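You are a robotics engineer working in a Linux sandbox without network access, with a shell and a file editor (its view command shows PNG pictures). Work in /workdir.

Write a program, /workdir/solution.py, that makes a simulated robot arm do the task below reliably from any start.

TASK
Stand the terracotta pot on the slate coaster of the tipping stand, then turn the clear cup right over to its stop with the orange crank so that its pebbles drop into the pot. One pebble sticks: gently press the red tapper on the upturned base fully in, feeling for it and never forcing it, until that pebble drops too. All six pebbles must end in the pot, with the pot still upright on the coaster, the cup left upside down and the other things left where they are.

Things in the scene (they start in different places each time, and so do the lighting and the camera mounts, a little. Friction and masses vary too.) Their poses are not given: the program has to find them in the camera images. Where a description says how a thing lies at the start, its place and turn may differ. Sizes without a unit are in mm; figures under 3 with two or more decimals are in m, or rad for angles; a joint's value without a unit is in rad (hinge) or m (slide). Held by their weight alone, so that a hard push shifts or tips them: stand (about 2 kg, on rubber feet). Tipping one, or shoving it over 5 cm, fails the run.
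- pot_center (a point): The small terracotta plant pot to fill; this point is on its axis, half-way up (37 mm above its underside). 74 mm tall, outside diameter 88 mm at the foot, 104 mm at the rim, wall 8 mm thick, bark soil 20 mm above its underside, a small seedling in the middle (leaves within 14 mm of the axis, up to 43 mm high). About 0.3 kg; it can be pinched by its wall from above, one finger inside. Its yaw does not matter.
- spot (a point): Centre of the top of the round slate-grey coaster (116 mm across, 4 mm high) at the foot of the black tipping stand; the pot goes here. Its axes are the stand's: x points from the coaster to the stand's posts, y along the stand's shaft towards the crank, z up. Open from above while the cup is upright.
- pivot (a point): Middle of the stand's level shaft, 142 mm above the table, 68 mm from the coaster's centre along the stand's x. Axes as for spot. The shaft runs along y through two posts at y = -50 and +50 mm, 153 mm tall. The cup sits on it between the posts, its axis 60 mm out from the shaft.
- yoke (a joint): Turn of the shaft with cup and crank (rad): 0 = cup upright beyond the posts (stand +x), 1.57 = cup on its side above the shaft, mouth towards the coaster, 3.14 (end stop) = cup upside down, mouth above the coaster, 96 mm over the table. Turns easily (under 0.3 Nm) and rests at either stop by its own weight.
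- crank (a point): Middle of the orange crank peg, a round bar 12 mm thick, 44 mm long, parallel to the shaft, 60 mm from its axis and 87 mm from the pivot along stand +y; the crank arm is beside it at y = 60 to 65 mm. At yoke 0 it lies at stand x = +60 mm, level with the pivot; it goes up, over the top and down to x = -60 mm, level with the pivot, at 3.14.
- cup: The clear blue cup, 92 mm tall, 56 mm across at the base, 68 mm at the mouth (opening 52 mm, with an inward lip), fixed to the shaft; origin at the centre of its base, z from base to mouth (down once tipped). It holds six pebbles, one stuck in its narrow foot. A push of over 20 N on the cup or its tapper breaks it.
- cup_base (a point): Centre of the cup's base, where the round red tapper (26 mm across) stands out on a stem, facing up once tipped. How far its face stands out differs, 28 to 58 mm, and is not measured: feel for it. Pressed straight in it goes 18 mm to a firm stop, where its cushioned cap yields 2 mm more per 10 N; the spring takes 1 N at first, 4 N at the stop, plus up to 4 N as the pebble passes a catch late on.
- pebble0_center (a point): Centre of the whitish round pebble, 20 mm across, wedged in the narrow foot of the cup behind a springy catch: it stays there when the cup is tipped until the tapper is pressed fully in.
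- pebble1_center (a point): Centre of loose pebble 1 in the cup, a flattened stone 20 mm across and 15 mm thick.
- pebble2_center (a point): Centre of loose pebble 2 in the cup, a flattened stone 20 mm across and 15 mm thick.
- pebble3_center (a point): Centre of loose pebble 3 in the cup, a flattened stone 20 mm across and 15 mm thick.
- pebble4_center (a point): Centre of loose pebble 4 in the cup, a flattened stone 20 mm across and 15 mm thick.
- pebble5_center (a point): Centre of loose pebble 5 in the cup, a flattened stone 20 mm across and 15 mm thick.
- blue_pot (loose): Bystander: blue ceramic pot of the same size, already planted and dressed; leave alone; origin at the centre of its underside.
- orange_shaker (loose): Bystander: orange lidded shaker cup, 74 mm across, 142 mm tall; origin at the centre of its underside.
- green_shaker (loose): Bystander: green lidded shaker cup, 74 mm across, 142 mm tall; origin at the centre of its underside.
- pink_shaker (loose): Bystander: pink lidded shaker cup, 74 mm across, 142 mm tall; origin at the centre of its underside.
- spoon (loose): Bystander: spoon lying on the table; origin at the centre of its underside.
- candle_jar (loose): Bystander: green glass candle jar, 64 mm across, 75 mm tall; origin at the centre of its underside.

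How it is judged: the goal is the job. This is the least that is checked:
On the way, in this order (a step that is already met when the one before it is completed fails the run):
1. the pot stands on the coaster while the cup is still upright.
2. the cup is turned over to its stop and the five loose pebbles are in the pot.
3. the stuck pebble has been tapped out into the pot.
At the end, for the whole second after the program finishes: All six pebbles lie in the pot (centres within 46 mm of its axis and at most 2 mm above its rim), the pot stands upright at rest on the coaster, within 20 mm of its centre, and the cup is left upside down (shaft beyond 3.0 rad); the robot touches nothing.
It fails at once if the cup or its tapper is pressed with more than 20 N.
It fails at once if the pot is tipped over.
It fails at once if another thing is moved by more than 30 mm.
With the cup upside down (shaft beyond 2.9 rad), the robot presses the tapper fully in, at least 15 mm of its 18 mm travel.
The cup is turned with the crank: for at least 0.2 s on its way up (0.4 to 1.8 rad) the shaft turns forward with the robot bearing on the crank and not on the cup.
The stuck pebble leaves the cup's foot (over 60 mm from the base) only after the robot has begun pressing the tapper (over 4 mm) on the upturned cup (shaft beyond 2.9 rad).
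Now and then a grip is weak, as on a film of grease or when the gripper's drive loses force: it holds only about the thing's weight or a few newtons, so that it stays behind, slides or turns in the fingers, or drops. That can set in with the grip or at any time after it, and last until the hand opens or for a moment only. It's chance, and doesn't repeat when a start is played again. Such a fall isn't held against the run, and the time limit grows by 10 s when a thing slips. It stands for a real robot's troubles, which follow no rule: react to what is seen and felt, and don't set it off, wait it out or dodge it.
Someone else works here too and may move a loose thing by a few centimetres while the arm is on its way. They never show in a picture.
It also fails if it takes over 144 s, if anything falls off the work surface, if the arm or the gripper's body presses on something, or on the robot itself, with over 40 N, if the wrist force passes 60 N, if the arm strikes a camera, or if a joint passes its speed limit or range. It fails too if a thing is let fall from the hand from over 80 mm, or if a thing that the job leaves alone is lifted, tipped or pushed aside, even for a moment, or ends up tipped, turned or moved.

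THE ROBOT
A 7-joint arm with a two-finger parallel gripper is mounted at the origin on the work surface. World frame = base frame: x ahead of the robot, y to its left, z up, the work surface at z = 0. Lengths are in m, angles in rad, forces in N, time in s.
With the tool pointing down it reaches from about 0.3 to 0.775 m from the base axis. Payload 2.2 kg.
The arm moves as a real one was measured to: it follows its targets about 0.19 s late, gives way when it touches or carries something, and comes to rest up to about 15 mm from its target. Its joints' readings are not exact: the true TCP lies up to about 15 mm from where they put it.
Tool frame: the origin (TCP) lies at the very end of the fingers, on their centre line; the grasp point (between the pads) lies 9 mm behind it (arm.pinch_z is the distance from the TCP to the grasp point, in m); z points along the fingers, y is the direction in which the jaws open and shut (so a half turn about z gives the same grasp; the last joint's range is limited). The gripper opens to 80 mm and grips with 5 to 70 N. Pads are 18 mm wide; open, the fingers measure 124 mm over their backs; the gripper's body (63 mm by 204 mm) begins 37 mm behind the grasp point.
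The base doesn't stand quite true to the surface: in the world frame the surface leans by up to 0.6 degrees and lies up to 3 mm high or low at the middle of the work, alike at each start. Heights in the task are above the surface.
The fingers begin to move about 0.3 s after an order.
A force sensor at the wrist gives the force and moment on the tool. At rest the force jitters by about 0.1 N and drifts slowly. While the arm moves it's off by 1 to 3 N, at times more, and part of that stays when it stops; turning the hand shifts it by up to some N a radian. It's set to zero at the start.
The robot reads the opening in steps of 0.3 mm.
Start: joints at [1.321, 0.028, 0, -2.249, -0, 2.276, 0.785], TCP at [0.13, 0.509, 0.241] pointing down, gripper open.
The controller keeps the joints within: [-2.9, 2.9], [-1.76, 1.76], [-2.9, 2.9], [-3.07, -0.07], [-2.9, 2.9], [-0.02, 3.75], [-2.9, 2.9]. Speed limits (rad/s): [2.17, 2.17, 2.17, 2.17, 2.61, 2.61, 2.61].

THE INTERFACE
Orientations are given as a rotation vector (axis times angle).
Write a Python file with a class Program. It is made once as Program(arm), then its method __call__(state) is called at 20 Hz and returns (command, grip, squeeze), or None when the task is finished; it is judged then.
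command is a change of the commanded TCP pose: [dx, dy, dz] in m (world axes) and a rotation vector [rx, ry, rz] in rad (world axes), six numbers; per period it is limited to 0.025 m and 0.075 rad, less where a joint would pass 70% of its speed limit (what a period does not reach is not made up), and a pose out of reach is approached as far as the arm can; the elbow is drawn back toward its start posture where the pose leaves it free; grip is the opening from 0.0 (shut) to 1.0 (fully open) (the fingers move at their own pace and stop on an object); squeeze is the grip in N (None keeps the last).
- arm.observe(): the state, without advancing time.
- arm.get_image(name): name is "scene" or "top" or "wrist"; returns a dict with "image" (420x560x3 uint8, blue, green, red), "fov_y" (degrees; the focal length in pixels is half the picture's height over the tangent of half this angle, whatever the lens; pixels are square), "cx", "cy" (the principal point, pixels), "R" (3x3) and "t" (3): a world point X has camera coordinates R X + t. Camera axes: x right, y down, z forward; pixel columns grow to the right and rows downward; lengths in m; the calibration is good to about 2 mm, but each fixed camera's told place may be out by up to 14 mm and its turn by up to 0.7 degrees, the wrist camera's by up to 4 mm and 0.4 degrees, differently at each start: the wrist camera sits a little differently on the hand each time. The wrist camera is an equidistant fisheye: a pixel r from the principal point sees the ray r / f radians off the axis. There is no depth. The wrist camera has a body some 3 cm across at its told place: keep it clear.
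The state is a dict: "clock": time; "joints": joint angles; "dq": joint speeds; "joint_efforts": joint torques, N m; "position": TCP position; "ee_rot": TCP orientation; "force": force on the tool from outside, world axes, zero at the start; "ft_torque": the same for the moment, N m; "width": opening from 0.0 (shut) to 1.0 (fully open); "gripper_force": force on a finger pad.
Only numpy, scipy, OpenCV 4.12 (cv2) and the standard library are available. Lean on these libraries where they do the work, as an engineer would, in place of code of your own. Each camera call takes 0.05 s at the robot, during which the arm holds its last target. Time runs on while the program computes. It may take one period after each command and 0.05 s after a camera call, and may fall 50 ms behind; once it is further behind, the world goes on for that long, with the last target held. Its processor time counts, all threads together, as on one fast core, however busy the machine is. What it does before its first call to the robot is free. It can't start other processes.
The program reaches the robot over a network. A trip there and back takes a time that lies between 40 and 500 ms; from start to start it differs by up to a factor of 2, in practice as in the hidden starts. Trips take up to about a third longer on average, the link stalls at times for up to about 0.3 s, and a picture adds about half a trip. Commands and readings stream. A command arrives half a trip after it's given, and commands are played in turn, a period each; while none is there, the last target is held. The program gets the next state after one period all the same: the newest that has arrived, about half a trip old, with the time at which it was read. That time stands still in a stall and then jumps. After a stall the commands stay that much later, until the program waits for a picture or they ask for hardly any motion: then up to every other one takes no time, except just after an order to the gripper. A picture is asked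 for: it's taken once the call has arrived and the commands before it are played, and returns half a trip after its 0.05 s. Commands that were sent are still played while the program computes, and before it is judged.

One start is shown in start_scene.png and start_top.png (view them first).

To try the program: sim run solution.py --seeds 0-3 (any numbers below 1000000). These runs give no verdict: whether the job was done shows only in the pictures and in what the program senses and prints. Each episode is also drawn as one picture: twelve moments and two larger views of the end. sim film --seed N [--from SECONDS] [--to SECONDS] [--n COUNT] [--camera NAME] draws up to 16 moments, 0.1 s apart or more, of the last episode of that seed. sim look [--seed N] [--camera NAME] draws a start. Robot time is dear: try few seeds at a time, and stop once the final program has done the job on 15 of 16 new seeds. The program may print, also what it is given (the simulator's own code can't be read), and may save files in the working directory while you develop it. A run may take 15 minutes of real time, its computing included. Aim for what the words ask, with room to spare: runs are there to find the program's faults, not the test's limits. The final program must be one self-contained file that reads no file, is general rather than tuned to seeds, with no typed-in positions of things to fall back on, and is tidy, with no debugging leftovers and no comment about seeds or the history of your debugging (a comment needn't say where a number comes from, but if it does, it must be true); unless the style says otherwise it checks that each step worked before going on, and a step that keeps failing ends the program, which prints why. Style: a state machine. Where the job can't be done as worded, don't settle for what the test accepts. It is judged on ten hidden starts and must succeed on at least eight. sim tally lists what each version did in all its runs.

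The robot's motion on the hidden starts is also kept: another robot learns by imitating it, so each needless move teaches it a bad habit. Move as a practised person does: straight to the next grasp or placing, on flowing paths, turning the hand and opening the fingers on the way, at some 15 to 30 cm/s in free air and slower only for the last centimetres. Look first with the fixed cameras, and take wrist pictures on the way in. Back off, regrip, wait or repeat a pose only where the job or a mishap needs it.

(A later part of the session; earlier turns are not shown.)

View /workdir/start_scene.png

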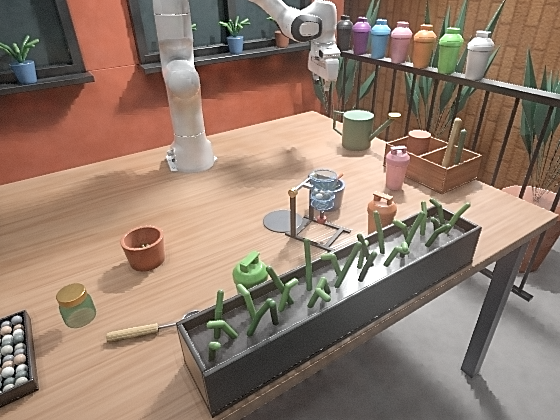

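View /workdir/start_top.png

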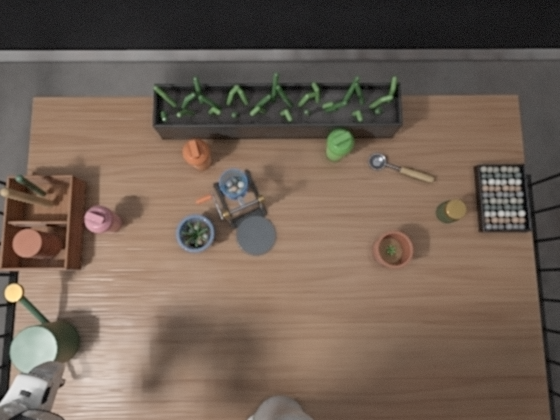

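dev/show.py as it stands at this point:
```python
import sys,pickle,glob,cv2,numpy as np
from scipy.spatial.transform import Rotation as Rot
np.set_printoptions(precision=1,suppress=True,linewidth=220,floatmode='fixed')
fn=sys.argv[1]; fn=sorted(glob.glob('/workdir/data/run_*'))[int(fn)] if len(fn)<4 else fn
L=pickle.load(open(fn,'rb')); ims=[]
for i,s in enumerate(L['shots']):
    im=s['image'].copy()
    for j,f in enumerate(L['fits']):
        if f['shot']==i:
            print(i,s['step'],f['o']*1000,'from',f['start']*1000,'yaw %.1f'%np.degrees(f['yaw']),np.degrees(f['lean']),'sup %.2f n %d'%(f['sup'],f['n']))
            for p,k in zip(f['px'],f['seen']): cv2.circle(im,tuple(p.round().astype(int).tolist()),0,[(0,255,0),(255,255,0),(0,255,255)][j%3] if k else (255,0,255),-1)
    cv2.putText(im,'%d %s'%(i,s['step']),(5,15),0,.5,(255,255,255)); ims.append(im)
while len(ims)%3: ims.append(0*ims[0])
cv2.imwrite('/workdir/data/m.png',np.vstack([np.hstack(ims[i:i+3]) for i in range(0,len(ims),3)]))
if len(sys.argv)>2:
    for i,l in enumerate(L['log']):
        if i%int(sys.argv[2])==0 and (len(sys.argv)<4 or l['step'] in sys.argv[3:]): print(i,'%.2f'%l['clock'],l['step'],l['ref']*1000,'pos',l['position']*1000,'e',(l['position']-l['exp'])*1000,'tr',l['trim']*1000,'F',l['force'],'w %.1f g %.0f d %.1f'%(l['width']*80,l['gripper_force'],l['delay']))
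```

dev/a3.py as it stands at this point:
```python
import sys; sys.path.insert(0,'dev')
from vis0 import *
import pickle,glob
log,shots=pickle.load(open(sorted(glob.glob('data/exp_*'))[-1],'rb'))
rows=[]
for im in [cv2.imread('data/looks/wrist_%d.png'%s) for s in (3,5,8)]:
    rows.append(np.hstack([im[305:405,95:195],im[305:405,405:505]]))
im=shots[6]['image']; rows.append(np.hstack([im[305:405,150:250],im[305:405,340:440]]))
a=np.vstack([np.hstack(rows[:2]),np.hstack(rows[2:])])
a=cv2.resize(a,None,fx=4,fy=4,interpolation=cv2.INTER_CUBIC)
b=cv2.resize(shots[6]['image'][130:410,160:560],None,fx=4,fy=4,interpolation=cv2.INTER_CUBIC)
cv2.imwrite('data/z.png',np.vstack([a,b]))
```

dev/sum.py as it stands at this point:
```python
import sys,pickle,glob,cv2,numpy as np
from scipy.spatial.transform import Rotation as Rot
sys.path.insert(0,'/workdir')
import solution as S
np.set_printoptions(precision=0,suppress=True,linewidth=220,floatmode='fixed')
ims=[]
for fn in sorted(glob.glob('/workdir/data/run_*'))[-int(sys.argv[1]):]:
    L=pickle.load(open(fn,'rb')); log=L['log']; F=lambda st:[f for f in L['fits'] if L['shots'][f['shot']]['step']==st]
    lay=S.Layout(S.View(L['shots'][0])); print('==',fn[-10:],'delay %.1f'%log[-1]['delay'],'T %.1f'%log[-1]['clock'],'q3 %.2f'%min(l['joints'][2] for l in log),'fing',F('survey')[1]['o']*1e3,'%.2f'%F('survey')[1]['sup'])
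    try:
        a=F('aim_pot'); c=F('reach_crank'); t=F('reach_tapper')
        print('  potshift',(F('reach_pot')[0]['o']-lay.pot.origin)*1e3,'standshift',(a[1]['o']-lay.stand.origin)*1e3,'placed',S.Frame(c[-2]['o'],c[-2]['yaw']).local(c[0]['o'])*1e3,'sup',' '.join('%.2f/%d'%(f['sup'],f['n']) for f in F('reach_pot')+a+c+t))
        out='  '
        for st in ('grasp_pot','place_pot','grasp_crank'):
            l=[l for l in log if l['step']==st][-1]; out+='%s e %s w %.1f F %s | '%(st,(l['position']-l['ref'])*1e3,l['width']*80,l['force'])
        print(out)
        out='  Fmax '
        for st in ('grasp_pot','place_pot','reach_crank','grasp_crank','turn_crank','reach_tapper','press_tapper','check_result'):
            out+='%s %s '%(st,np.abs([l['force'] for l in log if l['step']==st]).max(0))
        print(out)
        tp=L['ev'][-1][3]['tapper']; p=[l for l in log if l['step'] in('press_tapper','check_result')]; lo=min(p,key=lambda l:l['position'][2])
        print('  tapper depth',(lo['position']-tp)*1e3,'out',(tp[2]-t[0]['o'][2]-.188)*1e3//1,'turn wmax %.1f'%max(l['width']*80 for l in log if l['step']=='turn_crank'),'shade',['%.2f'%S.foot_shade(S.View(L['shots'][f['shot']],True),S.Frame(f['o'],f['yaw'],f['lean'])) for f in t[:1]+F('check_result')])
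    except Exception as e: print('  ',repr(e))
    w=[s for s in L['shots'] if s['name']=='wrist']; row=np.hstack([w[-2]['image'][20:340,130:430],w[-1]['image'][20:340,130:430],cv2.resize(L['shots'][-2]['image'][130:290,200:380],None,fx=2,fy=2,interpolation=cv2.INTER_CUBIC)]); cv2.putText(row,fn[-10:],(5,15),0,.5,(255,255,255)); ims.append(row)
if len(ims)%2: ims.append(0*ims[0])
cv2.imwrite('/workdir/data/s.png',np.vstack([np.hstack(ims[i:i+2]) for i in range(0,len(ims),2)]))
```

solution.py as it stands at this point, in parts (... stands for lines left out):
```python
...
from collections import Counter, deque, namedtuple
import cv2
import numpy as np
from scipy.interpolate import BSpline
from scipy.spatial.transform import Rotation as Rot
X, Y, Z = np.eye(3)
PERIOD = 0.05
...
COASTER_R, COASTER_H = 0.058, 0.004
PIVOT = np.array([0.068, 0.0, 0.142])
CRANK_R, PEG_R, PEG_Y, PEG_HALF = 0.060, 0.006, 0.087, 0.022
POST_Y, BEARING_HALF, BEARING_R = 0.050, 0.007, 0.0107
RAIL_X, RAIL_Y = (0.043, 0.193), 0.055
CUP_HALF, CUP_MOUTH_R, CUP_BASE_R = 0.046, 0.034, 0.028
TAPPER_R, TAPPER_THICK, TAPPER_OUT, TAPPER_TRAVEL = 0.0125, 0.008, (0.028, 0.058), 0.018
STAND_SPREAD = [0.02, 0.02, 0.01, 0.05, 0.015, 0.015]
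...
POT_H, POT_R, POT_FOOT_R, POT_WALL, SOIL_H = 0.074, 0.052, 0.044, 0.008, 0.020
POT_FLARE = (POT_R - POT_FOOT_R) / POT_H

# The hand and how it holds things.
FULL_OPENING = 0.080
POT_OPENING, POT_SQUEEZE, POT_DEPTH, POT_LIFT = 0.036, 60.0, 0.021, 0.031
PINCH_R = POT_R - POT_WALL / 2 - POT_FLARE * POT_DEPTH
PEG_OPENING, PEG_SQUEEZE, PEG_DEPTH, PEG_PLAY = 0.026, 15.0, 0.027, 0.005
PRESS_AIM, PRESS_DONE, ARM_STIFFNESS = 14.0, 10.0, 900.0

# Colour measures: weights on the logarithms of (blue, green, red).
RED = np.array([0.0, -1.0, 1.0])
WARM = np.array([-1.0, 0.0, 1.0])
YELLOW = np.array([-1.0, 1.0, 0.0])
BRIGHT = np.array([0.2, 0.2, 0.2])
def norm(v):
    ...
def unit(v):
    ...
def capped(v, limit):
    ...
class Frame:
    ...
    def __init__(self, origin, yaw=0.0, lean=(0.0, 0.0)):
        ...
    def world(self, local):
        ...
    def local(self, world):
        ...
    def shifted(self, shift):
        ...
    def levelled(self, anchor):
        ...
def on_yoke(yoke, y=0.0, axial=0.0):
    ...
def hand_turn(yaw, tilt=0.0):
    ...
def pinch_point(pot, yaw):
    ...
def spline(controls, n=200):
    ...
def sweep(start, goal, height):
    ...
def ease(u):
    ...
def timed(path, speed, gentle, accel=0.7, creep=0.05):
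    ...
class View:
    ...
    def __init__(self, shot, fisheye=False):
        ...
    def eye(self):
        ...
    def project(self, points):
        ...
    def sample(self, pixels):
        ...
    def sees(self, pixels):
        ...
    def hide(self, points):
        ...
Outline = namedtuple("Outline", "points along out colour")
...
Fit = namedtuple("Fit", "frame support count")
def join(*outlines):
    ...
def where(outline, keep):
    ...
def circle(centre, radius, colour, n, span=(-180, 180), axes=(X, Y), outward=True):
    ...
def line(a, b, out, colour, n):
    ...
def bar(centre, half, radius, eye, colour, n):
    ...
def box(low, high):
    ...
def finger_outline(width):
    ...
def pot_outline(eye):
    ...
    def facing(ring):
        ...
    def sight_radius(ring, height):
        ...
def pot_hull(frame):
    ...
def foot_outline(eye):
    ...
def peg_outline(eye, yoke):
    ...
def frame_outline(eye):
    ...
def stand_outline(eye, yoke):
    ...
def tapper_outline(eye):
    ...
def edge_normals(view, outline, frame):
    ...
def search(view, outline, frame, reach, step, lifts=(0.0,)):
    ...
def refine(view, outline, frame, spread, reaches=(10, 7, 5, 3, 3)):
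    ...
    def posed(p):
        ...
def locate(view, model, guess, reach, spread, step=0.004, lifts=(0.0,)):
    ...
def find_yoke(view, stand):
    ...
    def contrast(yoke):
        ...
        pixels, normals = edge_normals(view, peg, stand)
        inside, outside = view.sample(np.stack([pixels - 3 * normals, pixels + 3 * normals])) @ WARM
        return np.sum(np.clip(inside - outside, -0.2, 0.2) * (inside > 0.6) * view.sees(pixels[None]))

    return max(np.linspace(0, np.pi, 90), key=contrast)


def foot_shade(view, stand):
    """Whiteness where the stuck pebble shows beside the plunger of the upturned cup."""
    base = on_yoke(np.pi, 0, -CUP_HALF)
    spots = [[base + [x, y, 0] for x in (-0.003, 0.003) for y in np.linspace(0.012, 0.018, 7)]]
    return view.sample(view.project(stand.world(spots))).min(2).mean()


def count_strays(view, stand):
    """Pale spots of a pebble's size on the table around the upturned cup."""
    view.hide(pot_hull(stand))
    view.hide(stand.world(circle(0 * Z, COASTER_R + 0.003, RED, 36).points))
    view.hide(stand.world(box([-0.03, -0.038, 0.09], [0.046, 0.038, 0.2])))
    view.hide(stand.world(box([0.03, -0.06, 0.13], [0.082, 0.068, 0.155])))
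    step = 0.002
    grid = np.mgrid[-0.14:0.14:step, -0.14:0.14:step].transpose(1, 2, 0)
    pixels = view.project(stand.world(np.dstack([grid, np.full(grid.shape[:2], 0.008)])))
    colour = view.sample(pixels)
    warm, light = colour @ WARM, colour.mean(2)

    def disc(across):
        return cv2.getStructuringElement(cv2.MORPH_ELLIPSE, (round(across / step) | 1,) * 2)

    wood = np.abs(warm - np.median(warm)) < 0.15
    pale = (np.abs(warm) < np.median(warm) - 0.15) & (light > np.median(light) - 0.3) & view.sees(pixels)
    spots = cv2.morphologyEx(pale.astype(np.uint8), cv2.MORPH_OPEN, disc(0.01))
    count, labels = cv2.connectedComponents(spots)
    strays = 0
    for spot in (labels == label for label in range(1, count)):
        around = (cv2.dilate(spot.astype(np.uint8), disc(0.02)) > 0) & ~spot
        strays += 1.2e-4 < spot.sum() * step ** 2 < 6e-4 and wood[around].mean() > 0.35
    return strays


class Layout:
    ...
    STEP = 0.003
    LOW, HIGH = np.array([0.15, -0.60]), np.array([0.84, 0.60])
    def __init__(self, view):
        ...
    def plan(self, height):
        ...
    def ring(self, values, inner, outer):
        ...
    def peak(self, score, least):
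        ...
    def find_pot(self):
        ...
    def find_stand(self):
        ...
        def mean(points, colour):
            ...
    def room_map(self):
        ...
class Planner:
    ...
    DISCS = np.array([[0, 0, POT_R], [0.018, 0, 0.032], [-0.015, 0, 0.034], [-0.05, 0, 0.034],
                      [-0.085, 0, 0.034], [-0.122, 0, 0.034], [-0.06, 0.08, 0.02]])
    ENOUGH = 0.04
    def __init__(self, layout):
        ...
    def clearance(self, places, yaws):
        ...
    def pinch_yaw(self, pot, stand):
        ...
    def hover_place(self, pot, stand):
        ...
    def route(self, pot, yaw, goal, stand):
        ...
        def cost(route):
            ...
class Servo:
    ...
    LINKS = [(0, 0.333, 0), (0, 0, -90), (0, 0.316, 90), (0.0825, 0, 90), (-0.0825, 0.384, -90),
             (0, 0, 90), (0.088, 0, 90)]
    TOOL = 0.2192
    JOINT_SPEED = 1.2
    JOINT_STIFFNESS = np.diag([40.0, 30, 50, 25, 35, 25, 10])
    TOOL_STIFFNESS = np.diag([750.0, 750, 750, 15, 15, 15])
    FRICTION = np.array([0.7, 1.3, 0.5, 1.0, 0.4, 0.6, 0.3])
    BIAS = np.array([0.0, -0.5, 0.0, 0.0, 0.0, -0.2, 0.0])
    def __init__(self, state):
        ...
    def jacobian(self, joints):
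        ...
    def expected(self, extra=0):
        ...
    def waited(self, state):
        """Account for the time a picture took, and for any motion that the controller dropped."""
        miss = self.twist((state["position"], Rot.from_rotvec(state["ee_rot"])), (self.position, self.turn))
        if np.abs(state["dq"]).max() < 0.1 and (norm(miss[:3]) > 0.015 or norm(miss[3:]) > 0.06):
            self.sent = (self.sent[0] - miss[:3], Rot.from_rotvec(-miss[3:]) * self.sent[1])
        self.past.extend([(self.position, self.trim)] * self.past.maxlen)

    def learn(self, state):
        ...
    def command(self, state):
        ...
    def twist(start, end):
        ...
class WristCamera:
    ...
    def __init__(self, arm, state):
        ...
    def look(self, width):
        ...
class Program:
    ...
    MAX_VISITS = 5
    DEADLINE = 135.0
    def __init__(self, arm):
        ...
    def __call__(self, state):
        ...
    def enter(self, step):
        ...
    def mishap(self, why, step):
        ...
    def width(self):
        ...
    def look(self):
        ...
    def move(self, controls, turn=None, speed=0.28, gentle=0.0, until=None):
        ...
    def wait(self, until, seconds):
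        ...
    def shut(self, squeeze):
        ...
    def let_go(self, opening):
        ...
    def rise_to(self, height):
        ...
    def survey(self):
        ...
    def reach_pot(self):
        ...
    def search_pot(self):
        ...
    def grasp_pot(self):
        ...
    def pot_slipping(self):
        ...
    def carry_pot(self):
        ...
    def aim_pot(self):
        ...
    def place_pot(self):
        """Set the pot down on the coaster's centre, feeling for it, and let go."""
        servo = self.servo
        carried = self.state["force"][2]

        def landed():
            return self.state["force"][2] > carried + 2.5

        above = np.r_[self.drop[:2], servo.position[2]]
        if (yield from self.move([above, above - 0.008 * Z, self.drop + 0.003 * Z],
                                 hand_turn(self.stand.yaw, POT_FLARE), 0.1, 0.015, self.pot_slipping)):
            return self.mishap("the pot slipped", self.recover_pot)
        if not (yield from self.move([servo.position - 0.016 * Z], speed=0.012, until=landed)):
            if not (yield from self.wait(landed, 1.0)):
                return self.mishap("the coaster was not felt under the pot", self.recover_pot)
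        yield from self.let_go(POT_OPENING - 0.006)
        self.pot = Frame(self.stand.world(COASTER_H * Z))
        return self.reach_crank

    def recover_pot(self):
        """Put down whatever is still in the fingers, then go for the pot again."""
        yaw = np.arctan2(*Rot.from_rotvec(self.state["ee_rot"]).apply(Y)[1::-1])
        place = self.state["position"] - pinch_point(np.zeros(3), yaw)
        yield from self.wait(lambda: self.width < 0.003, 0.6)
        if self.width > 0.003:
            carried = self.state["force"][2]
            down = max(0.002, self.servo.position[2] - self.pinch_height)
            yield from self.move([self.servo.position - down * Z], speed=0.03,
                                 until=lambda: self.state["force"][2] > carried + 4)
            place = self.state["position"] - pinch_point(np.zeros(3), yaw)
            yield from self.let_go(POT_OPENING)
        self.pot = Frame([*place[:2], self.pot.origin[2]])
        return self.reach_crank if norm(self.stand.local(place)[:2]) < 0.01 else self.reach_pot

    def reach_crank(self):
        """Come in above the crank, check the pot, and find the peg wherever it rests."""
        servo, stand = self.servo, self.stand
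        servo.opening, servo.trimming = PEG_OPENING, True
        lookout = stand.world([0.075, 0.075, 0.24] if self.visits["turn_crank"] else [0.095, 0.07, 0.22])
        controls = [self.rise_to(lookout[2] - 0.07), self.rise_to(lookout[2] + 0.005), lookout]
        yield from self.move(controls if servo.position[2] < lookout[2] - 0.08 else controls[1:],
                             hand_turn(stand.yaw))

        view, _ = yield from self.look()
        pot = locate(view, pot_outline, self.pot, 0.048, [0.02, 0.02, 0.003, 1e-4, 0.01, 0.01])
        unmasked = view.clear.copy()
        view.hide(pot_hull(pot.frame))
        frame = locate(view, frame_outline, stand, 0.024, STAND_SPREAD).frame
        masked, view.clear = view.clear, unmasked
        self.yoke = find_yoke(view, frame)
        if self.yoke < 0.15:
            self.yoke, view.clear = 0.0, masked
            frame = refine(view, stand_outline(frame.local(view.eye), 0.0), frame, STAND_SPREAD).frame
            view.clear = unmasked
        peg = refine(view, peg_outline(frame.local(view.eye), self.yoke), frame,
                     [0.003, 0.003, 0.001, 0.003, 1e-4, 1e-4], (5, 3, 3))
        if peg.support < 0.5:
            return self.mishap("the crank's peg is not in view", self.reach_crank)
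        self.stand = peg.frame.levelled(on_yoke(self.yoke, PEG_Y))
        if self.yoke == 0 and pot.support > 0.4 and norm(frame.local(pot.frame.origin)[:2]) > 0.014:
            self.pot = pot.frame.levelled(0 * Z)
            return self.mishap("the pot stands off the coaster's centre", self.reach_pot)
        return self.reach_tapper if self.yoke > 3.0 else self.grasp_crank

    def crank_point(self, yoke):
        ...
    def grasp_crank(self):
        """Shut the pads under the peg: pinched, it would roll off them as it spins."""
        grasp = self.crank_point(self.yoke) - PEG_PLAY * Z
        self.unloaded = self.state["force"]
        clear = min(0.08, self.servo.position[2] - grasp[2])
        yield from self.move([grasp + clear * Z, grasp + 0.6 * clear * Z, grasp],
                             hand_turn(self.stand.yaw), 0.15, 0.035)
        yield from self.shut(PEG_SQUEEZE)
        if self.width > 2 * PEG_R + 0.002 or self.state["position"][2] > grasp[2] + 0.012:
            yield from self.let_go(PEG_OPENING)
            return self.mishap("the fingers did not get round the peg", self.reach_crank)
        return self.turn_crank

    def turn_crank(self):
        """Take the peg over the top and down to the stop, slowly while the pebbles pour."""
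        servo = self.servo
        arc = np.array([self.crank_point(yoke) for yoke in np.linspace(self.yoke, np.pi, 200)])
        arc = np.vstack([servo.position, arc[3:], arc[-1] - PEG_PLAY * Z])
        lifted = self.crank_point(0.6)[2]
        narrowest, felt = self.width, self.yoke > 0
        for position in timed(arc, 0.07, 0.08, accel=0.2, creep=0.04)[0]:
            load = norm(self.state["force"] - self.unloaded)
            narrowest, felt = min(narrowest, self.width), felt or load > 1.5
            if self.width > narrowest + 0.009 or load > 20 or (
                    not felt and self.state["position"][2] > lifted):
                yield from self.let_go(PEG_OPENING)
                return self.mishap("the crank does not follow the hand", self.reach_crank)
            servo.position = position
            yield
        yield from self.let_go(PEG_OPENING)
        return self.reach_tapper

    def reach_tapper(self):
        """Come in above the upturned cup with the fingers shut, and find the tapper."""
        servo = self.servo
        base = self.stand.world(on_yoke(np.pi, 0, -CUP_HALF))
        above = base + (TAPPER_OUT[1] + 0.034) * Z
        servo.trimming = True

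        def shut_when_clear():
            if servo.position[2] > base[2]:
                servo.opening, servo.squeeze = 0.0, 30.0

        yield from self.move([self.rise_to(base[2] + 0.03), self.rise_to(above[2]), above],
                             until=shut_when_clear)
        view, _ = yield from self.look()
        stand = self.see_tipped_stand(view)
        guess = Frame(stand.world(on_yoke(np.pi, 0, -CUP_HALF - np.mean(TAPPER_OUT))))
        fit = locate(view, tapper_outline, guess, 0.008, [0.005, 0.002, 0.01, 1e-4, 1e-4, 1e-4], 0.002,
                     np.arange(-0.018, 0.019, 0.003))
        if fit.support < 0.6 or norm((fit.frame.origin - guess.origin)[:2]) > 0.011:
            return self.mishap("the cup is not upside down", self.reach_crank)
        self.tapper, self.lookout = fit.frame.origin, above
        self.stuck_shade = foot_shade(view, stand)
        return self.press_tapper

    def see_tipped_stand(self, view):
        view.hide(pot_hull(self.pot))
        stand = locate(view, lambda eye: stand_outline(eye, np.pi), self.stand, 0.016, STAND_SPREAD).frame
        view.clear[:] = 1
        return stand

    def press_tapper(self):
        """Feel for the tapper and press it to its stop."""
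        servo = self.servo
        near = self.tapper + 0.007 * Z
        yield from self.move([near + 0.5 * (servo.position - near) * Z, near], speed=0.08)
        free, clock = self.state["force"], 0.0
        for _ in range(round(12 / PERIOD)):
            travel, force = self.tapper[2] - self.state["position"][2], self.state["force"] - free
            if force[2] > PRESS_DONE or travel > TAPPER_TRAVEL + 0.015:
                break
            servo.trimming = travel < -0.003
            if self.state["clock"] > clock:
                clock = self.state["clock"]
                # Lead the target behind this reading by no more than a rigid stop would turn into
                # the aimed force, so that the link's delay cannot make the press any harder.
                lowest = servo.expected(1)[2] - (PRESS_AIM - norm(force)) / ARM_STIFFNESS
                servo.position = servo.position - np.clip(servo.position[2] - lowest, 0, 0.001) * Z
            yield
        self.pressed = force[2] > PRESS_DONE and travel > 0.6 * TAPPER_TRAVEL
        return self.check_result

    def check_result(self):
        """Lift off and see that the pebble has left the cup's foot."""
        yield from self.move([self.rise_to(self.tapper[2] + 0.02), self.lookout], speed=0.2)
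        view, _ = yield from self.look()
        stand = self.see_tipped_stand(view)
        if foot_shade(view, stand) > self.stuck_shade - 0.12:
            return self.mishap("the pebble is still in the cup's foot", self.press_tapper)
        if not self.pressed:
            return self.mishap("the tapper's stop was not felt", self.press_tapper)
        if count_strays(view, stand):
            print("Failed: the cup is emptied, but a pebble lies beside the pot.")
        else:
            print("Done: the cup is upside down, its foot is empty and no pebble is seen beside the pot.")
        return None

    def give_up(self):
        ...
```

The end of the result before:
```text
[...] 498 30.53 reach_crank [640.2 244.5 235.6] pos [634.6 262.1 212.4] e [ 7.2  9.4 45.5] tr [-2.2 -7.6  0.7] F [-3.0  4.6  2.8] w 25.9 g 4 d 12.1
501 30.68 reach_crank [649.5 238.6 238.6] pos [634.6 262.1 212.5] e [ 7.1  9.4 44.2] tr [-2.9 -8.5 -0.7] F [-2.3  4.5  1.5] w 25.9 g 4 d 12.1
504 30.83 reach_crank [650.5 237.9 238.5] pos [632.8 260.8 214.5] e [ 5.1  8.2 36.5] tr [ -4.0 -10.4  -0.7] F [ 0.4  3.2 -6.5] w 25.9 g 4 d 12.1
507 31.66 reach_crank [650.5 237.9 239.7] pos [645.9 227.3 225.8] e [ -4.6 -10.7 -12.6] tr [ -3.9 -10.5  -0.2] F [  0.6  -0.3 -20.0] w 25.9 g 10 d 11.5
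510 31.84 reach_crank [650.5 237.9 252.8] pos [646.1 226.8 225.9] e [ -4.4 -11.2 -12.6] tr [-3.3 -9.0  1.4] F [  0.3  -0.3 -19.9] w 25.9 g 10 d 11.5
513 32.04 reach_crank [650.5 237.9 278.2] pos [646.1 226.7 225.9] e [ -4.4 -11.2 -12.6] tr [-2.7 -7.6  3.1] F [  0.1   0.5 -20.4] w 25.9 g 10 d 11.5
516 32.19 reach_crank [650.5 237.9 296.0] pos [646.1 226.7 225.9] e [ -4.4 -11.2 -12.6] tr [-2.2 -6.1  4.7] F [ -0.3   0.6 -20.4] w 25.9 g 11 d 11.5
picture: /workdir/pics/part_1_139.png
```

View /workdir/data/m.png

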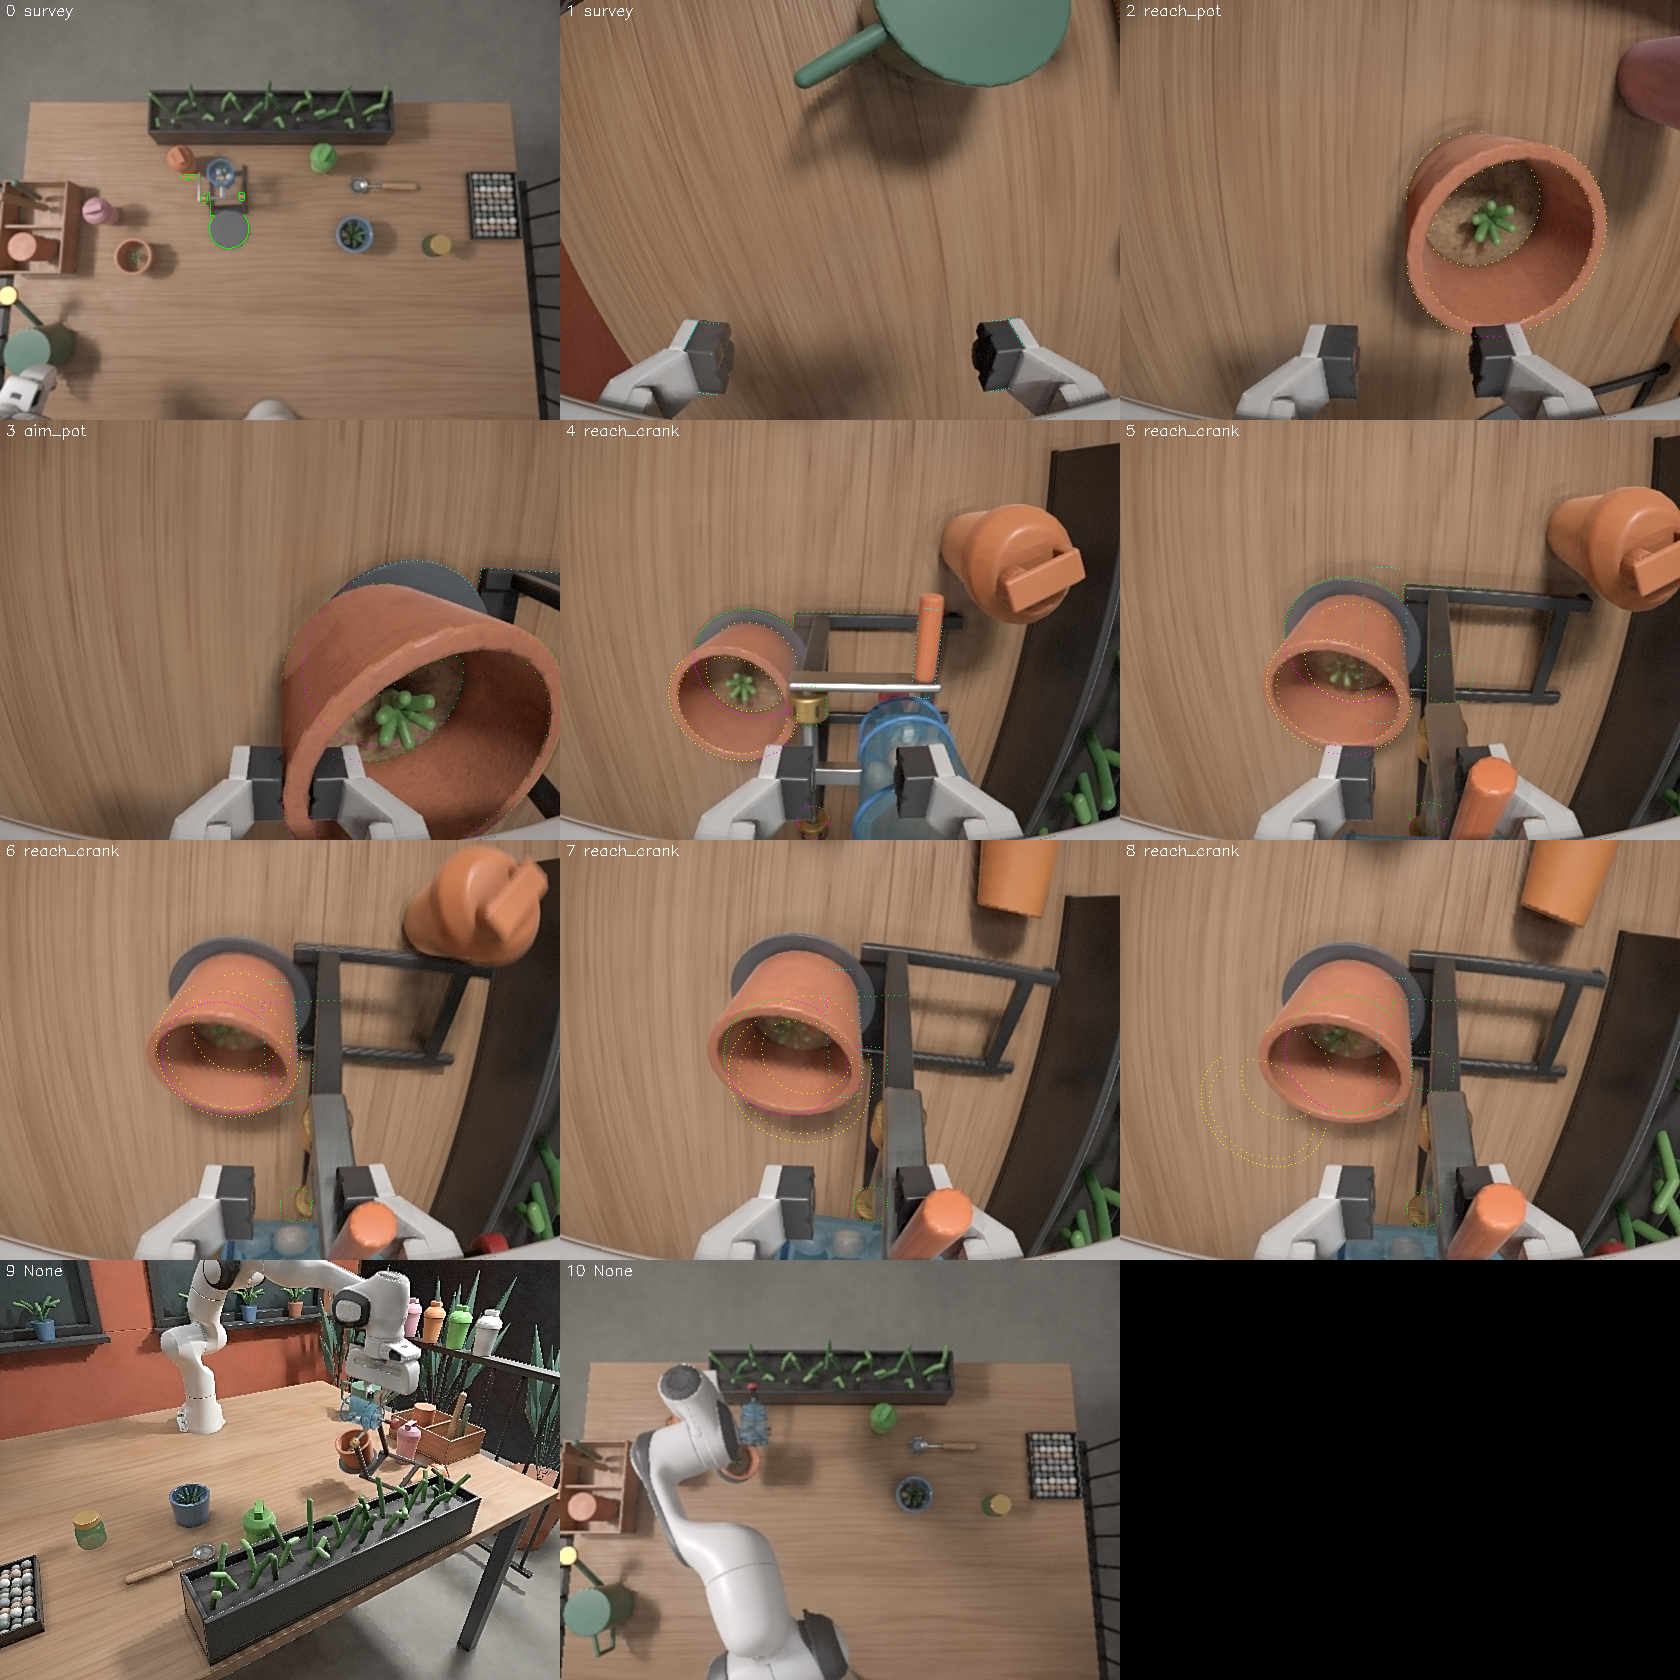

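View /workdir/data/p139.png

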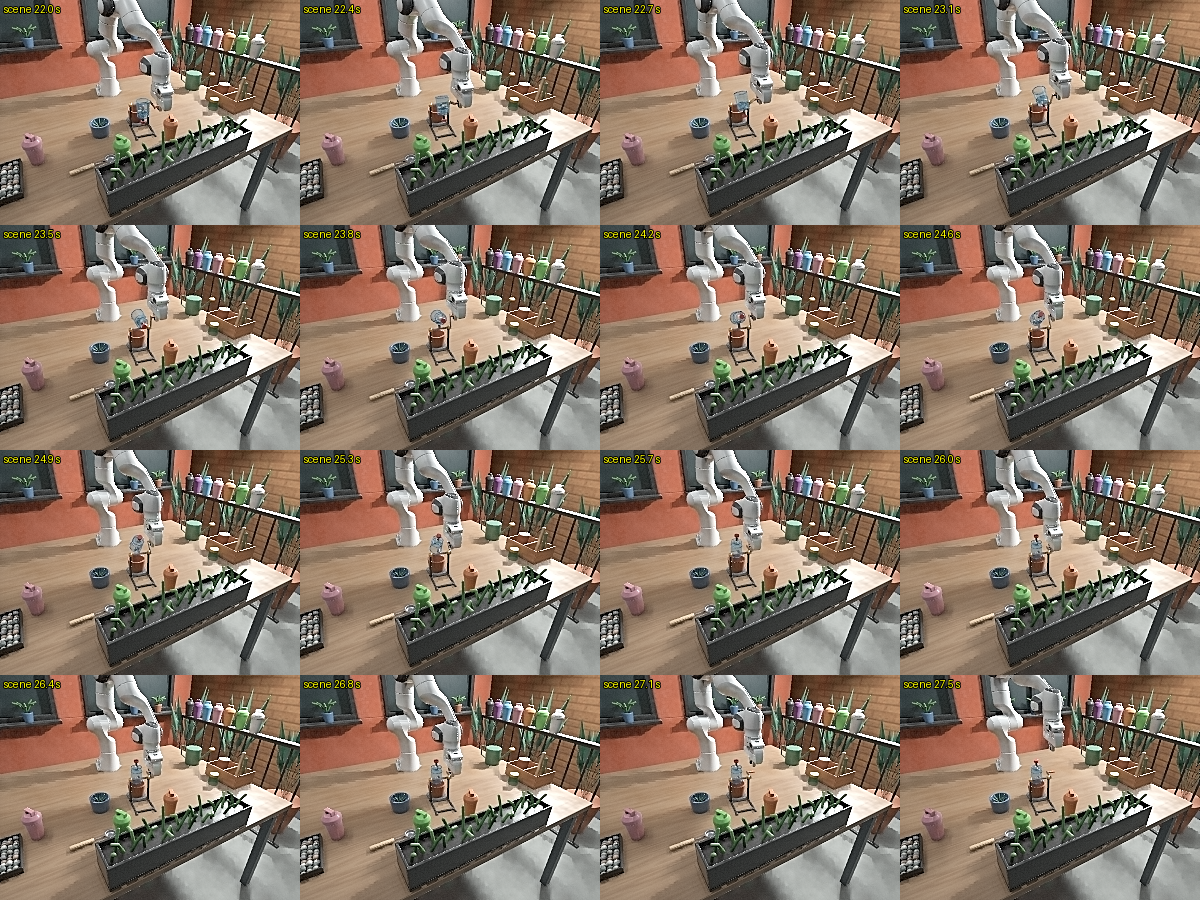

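```bash
cd /workdir; python3 -c "
import pickle,glob,cv2,numpy as np
L=pickle.load(open(sorted(glob.glob('data/run_*'))[-2],'rb'))
S=L['shots']
z=lambda i,r,c,k=4:cv2.resize(S[i]['image'][r:r+200,c:c+150],None,fx=k,fy=k,interpolation=cv2.INTER_CUBIC)
cv2.imwrite('data/z.png',np.hstack([z(5,220,280),z(6,90,210),z(7,90,210)]))"; sim film --seed 139 --from 21.5 --to 28.2 --n 16 --camera wrist; sim film --seed 139 --from 26 --to 31.5 --n 4 --camera scene; python3 dev/show.py -2 3 press_tapper | sed -n '/press_tapper/p' | head -34
```

View /workdir/data/z.png

```text
picture: /workdir/pics/part_2_139.png
picture: /workdir/pics/part_3_139.png
492 28.43 press_tapper [455.6  -8.4 283.9] pos [456.9  -9.1 293.3] e [ 0.8 -0.5  1.6] tr [-0.7  1.8  0.7] F [-0.2  0.1 -0.4] w 0.5 g 0 d 10.7
495 28.56 press_tapper [455.0  -8.1 272.5] pos [456.9  -9.1 293.3] e [ 0.8 -0.5  1.6] tr [-0.9  2.0  0.3] F [-0.2 -0.2 -0.2] w 0.5 g 0 d 10.7
498 28.73 press_tapper [454.5  -8.0 261.2] pos [456.9  -9.0 293.2] e [ 0.8 -0.5  1.5] tr [-1.0  2.0  0.1] F [-0.2 -0.5  0.3] w 0.5 g 0 d 10.7
501 28.88 press_tapper [454.3  -7.9 249.8] pos [455.9  -8.3 291.4] e [-0.2  0.3  0.0] tr [-0.8  1.9  0.4] F [ 0.0 -0.0  0.2] w 0.5 g 0 d 10.7
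504 29.03 press_tapper [454.2  -7.9 239.4] pos [455.1  -7.3 283.3] e [-0.6  1.1 -2.5] tr [-0.5  1.5  0.4] F [-0.2 -0.5  0.5] w 0.5 g 0 d 10.7
507 29.18 press_tapper [454.2  -7.9 238.1] pos [454.5  -6.6 270.8] e [-0.7  1.6 -5.8] tr [-0.4  1.1  0.4] F [ 0.0  0.1 -0.1] w 0.5 g 0 d 10.7
510 29.33 press_tapper [454.2  -7.9 238.1] pos [454.2  -6.5 258.2] e [-0.6  1.6 -7.6] tr [-0.5  0.8  0.4] F [-0.3  0.4 -0.2] w 0.5 g 0 d 10.7
513 29.47 press_tapper [454.2  -7.9 238.1] pos [454.2  -6.8 248.2] e [-0.2  1.2 -6.6] tr [-0.6  0.8  0.4] F [-0.4  0.5 -0.1] w 0.5 g 0 d 10.7
516 29.62 press_tapper [454.2  -7.9 237.1] pos [454.1  -7.4 239.6] e [-0.2  0.5 -5.1] tr [-0.7  1.0  0.4] F [-0.2  0.5 -0.3] w 0.5 g 0 d 10.7
519 29.78 press_tapper [454.2  -7.9 234.1] pos [454.2  -8.2 237.4] e [ 0.0 -0.3 -2.9] tr [-0.7  1.3  0.4] F [-0.1 -0.1  0.2] w 0.5 g 0 d 10.7
522 29.91 press_tapper [454.2  -7.9 231.1] pos [454.3  -8.5 237.5] e [ 0.1 -0.6 -1.4] tr [-0.6  1.4  0.4] F [ 0.1  0.3 -0.2] w 0.5 g 0 d 10.7
525 30.07 press_tapper [454.2  -7.9 228.1] pos [454.3  -8.5 237.5] e [ 0.1 -0.7 -0.9] tr [-0.6  1.5  0.4] F [-0.1  0.1 -0.1] w 0.5 g 0 d 10.7
528 30.21 press_tapper [454.2  -7.9 225.1] pos [454.4  -8.3 237.3] e [ 0.2 -0.4 -0.1] tr [-0.7  1.4  0.4] F [ 0.1 -0.1  0.0] w 0.5 g 0 d 10.7
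531 30.37 press_tapper [454.2  -7.9 222.1] pos [454.2  -8.0 235.3] e [ 0.0 -0.1  0.2] tr [-0.7  1.3  0.4] F [ 0.0  0.3 -0.1] w 0.5 g 0 d 10.7
534 30.53 press_tapper [454.2  -7.9 219.7] pos [454.1  -7.9 231.9] e [-0.1  0.0 -0.5] tr [-0.7  1.3  0.4] F [0.1 0.3 0.6] w 0.5 g 0 d 10.7
537 30.63 press_tapper [454.2  -7.9 217.7] pos [454.1  -7.9 230.0] e [-0.0  0.0  0.6] tr [-0.7  1.3  0.4] F [-0.3 -0.1  1.2] w 0.5 g 1 d 10.7
540 30.82 press_tapper [454.2  -7.9 215.6] pos [454.2  -7.9 228.0] e [-0.0  0.0  1.5] tr [-0.7  1.3  0.4] F [-0.3  0.3  1.7] w 0.5 g 1 d 10.7
543 30.96 press_tapper [454.2  -7.9 213.0] pos [454.2  -7.8 226.3] e [-0.0  0.0  2.8] tr [-0.7  1.3  0.4] F [-0.6  0.6  2.3] w 0.5 g 1 d 10.7
546 31.10 press_tapper [454.2  -7.9 210.2] pos [454.2  -7.8 224.3] e [-0.0  0.1  3.5] tr [-0.7  1.3  0.4] F [-0.7  0.8  2.0] w 0.5 g 1 d 10.7
549 31.28 press_tapper [454.2  -7.9 208.2] pos [454.2  -7.8 222.3] e [0.0 0.1 3.5] tr [-0.7  1.3  0.4] F [-1.1  0.3  2.6] w 0.5 g 1 d 10.7
552 31.43 press_tapper [454.2  -7.9 206.2] pos [454.2  -7.8 220.4] e [0.0 0.1 3.9] tr [-0.7  1.3  0.4] F [-1.0  0.6  2.6] w 0.5 g 1 d 10.7
555 31.57 press_tapper [454.2  -7.9 203.9] pos [454.2  -7.7 218.2] e [0.0 0.1 4.1] tr [-0.7  1.3  0.4] F [-0.9  0.4  2.9] w 0.5 g 1 d 10.7
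558 31.73 press_tapper [454.2  -7.9 201.6] pos [454.2  -7.7 215.5] e [0.1 0.2 4.0] tr [-0.7  1.3  0.4] F [-0.7  0.2  3.1] w 0.5 g 2 d 10.7
561 31.85 press_tapper [454.2  -7.9 201.0] pos [454.3  -7.7 214.2] e [0.1 0.2 5.0] tr [-0.7  1.3  0.4] F [-1.5  0.6  4.6] w 0.5 g 2 d 10.7
564 32.03 press_tapper [454.2  -7.9 199.8] pos [454.3  -7.7 213.7] e [0.1 0.2 6.6] tr [-0.7  1.3  0.4] F [-2.2  0.7  5.4] w 0.5 g 3 d 10.7
567 32.17 press_tapper [454.2  -7.9 197.5] pos [454.3  -7.7 213.0] e [0.1 0.2 8.1] tr [-0.7  1.3  0.4] F [-1.7  0.9  5.1] w 0.5 g 3 d 10.7
570 32.33 press_tapper [454.2  -7.9 197.5] pos [454.3  -7.7 212.1] e [0.2 0.2 9.3] tr [-0.7  1.3  0.4] F [-3.3  0.6  7.8] w 0.5 g 4 d 10.7
573 32.42 press_tapper [454.2  -7.9 196.3] pos [454.3  -7.7 212.1] e [ 0.2  0.2 10.7] tr [-0.7  1.3  0.4] F [-3.0  0.7  7.6] w 0.5 g 4 d 10.7
576 32.60 press_tapper [454.2  -7.9 195.7] pos [454.3  -7.7 212.0] e [ 0.2  0.2 11.7] tr [-0.7  1.3  0.4] F [-3.3  0.5  8.3] w 0.5 g 4 d 10.7
579 32.78 press_tapper [454.2  -7.9 195.7] pos [454.3  -7.7 211.7] e [ 0.2  0.2 13.1] tr [-0.7  1.3  0.4] F [-3.8  0.7  9.5] w 0.5 g 5 d 10.7
582 32.92 press_tapper [454.2  -7.9 194.5] pos [454.3  -7.7 211.6] e [ 0.2  0.2 13.8] tr [-0.7  1.3  0.4] F [-3.7  0.4  9.6] w 0.5 g 5 d 10.7
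603 34.45 press_tapper [455.8  -8.4 287.7] pos [456.7  -9.1 295.4] e [ 0.6 -0.6  3.6] tr [-0.7  1.3  0.4] F [-0.3  0.2 -0.4] w 0.5 g 0 d 10.1
606 34.60 press_tapper [455.2  -8.2 276.3] pos [456.7  -9.1 295.3] e [ 0.6 -0.6  3.6] tr [-0.7  1.3  0.4] F [-0.1  0.0 -0.4] w 0.5 g 0 d 10.1
609 34.76 press_tapper [454.7  -8.0 265.0] pos [456.7  -9.1 295.3] e [ 0.6 -0.6  3.6] tr [-0.7  1.3  0.4] F [-0.1  0.2 -0.5] w 0.5 g 0 d 10.1
```

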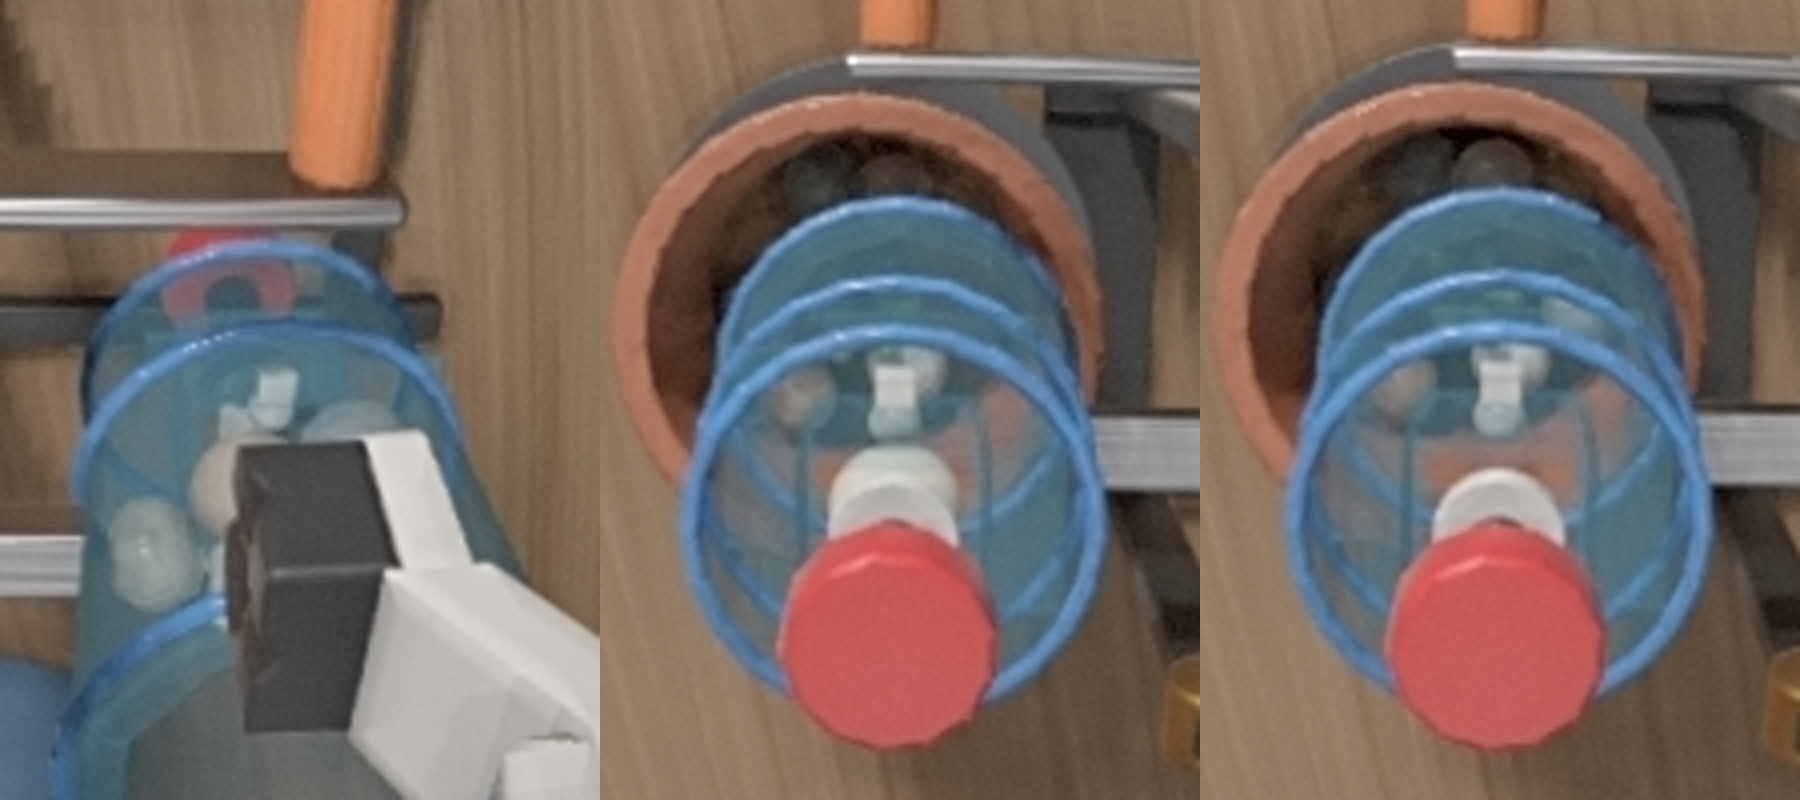

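```bash
cd /workdir; python3 - <<'E'
s=open('/workdir/solution.py').read()
def rep(a,b):
    global s
    assert s.count(a)==1,(s.count(a),a)
    s=s.replace(a,b)
a=s.index('def foot_shade'); b=s.index('def count_strays')
s=s[:a]+'''def foot_darkening(before, after, stand):
    """How much darker the upturned cup has become where the stuck pebble showed by the plunger."""
    def whiteness(view, half):
        grid = np.mgrid[-half:half + 1, -half:half + 1].transpose(1, 2, 0) * 0.001
        points = np.dstack([grid, np.zeros(grid.shape[:2])]) + on_yoke(np.pi, 0, -CUP_HALF)
        return view.sample(view.project(stand.world(points))).min(2)

    half = 32
    old, new = whiteness(before, half), whiteness(after, half + 8)
    j, i = cv2.minMaxLoc(cv2.matchTemplate(new, old, cv2.TM_CCOEFF_NORMED))[3]
    fall = cv2.blur(old - new[i:i + len(old), j:j + len(old)], (3, 11))
    return fall[half - 3:half + 4, half + 8:half + 21].max() - np.median(fall)


'''+s[b:]
a=s.index('    def see_tipped_stand'); b=s.index('    def press_tapper')
s=s[:a]+s[b:]
rep('''        stand = self.see_tipped_stand(view)
        guess''','''        view.hide(pot_hull(self.pot))
        view.hide(self.stand.world(box([0.0, 0.056, 0.134], [0.078, 0.069, 0.15])))
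        stand = locate(view, lambda eye: stand_outline(eye, np.pi), self.stand, 0.016, STAND_SPREAD).frame
        view.clear[:] = 1
        guess''')
rep('''        self.tapper, self.lookout = fit.frame.origin, above
        self.stuck_shade = foot_shade(view, stand)
''','''        self.stand, self.tapper = stand, fit.frame.origin
        self.lookout, self.before_press = above, view
''')
rep('''        stand = self.see_tipped_stand(view)
        if foot_shade(view, stand) > self.stuck_shade - 0.12:
''','''        if foot_darkening(self.before_press, view, self.stand) < 0.2:
''')
rep('count_strays(view, stand):\n            print','count_strays(view, self.stand):\n            print')
rep('[0.005, 0.002, 0.01, 1e-4','[0.005, 0.003, 0.01, 1e-4')
rep('''                lowest = servo.expected(1)[2] - (PRESS_AIM''','''                lowest = min(servo.expected(1)[2], self.tapper[2]) - (PRESS_AIM''')
rep('''        if np.abs(state["dq"]).max() < 0.1 and (norm(miss[:3]) > 0.015 or norm(miss[3:]) > 0.06):
''','''        resting_free = np.abs(state["dq"]).max() < 0.1 and norm(state["force"]) < 5
        if resting_free and (norm(miss[:3]) > 0.015 or norm(miss[3:]) > 0.06):
''')
rep('''            yield from self.let_go(PEG_OPENING)
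            return self.mishap("the fingers did not get round the peg", self.reach_crank)
''','''            return self.mishap("the fingers did not get round the peg", self.leave_crank)
''')
a=s.index('        lifted = self.crank_point(0.6)'); b=s.index('    def reach_tapper')
s=s[:a]+'''        loads = deque(maxlen=8)
        for position in timed(arc, 0.07, 0.08, accel=0.2, creep=0.04)[0]:
            force = self.state["force"] - self.unloaded
            loads.append(norm(force))
            x, _, z = self.stand.local(self.state["position"] + PEG_DEPTH * Z) - PIVOT
            lifting = self.yoke + 0.5 < np.arctan2(z, x) < 1.2
            if lifting and max(loads) < 1.2:
                return self.mishap("the cup's weight is not on the fingers", self.leave_crank)
            if loads[-1] > 20 or force[2] > 8:
                return self.mishap("the hand is blocked at the crank", self.leave_crank)
            servo.position = position
            yield
        yield from self.let_go(PEG_RELEASE)
        return self.reach_tapper

    def leave_crank(self):
        """Slide off the peg's end: lifting could hook the peg on a pad and raise the stand."""
        yield from self.let_go(PEG_OPENING)
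        height = max(self.servo.position[2], self.state["position"][2])
        aside = np.r_[self.servo.position[:2], height] + 0.034 * self.stand.R[:, 1]
        yield from self.move([aside], speed=0.1)
        yield from self.wait(lambda: norm(self.state["position"] - aside) < 0.007, 1.5)
        return self.reach_crank

'''+s[b:]
rep('''PEG_OPENING, PEG_SQUEEZE, PEG_DEPTH, PEG_PLAY = 0.026, 15.0, 0.027, 0.005''','''PEG_OPENING, PEG_RELEASE, PEG_SQUEEZE, PEG_DEPTH, PEG_PLAY = 0.026, 0.038, 15.0, 0.027, 0.005''')
rep('''        controls = [self.rise_to(lookout[2] - 0.07), self.rise_to(lookout[2] + 0.005), lookout]
        yield from self.move(controls if servo.position[2] < lookout[2] - 0.08 else controls[1:],
                             hand_turn(stand.yaw))
''','''        controls = [self.rise_to(lookout[2] - 0.07), self.rise_to(lookout[2] + 0.005), lookout]
        if self.visits["leave_crank"]:
            controls[0] = self.rise_to(lookout[2] - 0.025)
        yield from self.move(controls, hand_turn(stand.yaw))
''')
open('/workdir/solution.py','w').write(s)
t=open('/workdir/dev/sum.py').read()
t=t.replace("""['%.2f'%S.foot_shade(S.View(L['shots'][f['shot']],True),S.Frame(f['o'],f['yaw'],f['lean'])) for f in t[:1]+F('check_result')]""","""['%.2f'%S.foot_darkening(S.View(L['shots'][t[-1]['shot']],True),S.View(x,True),S.Frame(t[-2]['o'],t[-2]['yaw'],t[-2]['lean'])) for x in L['shots'] if x['step']=='check_result']""")
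open('/workdir/dev/sum.py','w').write(t)
E
cat > dev/a13.py <<'E'
import sys; sys.path.insert(0,'/workdir')
from solution import *
import pickle,glob
for fn in sorted(glob.glob('data/run_*'))[1:]:
    L=pickle.load(open(fn,'rb')); f=[f for f in L['fits'] if L['shots'][f['shot']]['step']=='reach_tapper' and len(f['px'])>60]
    if not f: continue
    f=f[0]; st=Frame(f['o'],f['yaw'],f['lean']); b=L['shots'][f['shot']]; A=[s for s in L['shots'] if s['step']=='check_result']
    v=View(b,True); c=[g for g in L['fits'] if L['shots'][g['shot']]['step']=='reach_crank'][-1]; s0=Frame(c['o'],c['yaw'],c['lean']).levelled(on_yoke(0,PEG_Y))
    v.hide(pot_hull(Frame(st.origin+.004*Z))); v.hide(s0.world(box([0.0, 0.056, 0.134], [0.078, 0.069, 0.15])))
    g=locate(v,lambda e:stand_outline(e,np.pi),s0,.016,STAND_SPREAD); P=[.008,0,.22]
    tp=L['ev'][-1][3]['tapper']
    print(fn[-10:],np.round((st.world(P)-tp)*1e3,1),np.round((g.frame.world(P)-tp)*1e3,1),g.count,['%.2f'%foot_darkening(View(b,True),View(a,True),st) for a in A],['%.2f'%foot_darkening(View(A[0],True),View(a,True),st) for a in A[1:]],[int(count_strays(View(a,True),g.frame)) for a in [b]+A])
E
python3 dev/a13.py
```

```text
638227.pkl [0.8 1.9 3.8] [0.4 2.6 1.5] 89 ['0.44'] [] [0, 0]
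643907.pkl [-0.1  1.2  5.6] [-1.   0.2  3.9] 97 ['0.47'] [] [0, 0]
892375.pkl [-0.4 -2.4  0.8] [-1.4  3.4  1.7] 89 ['0.56'] [] [1, 0]
914037.pkl [-0.2 -0.7  1.2] [0.4 1.7 1. ] 87 ['0.48'] [] [0, 0]
919254.pkl [0.1 0.4 7.6] [2.6 0.3 4.7] 92 ['0.56'] [] [0, 0]
923215.pkl [ 0.1 -0.1 -3.3] [-3.3  2.7 -6.8] 93 ['0.61'] [] [0, 0]
208459.pkl [ 0.6  0.4 -2.4] [ 2.   2.4 -2.9] 90 ['0.51'] [] [0, 0]
357133.pkl [ 0.5  0.9 -0. ] [-0.2 -1.9  1. ] 98 ['0.44', '0.44', '0.44', '0.44', '0.44'] ['0.01', '0.02', '0.01', '0.01'] [0, 0, 0, 0, 0, 0]
```

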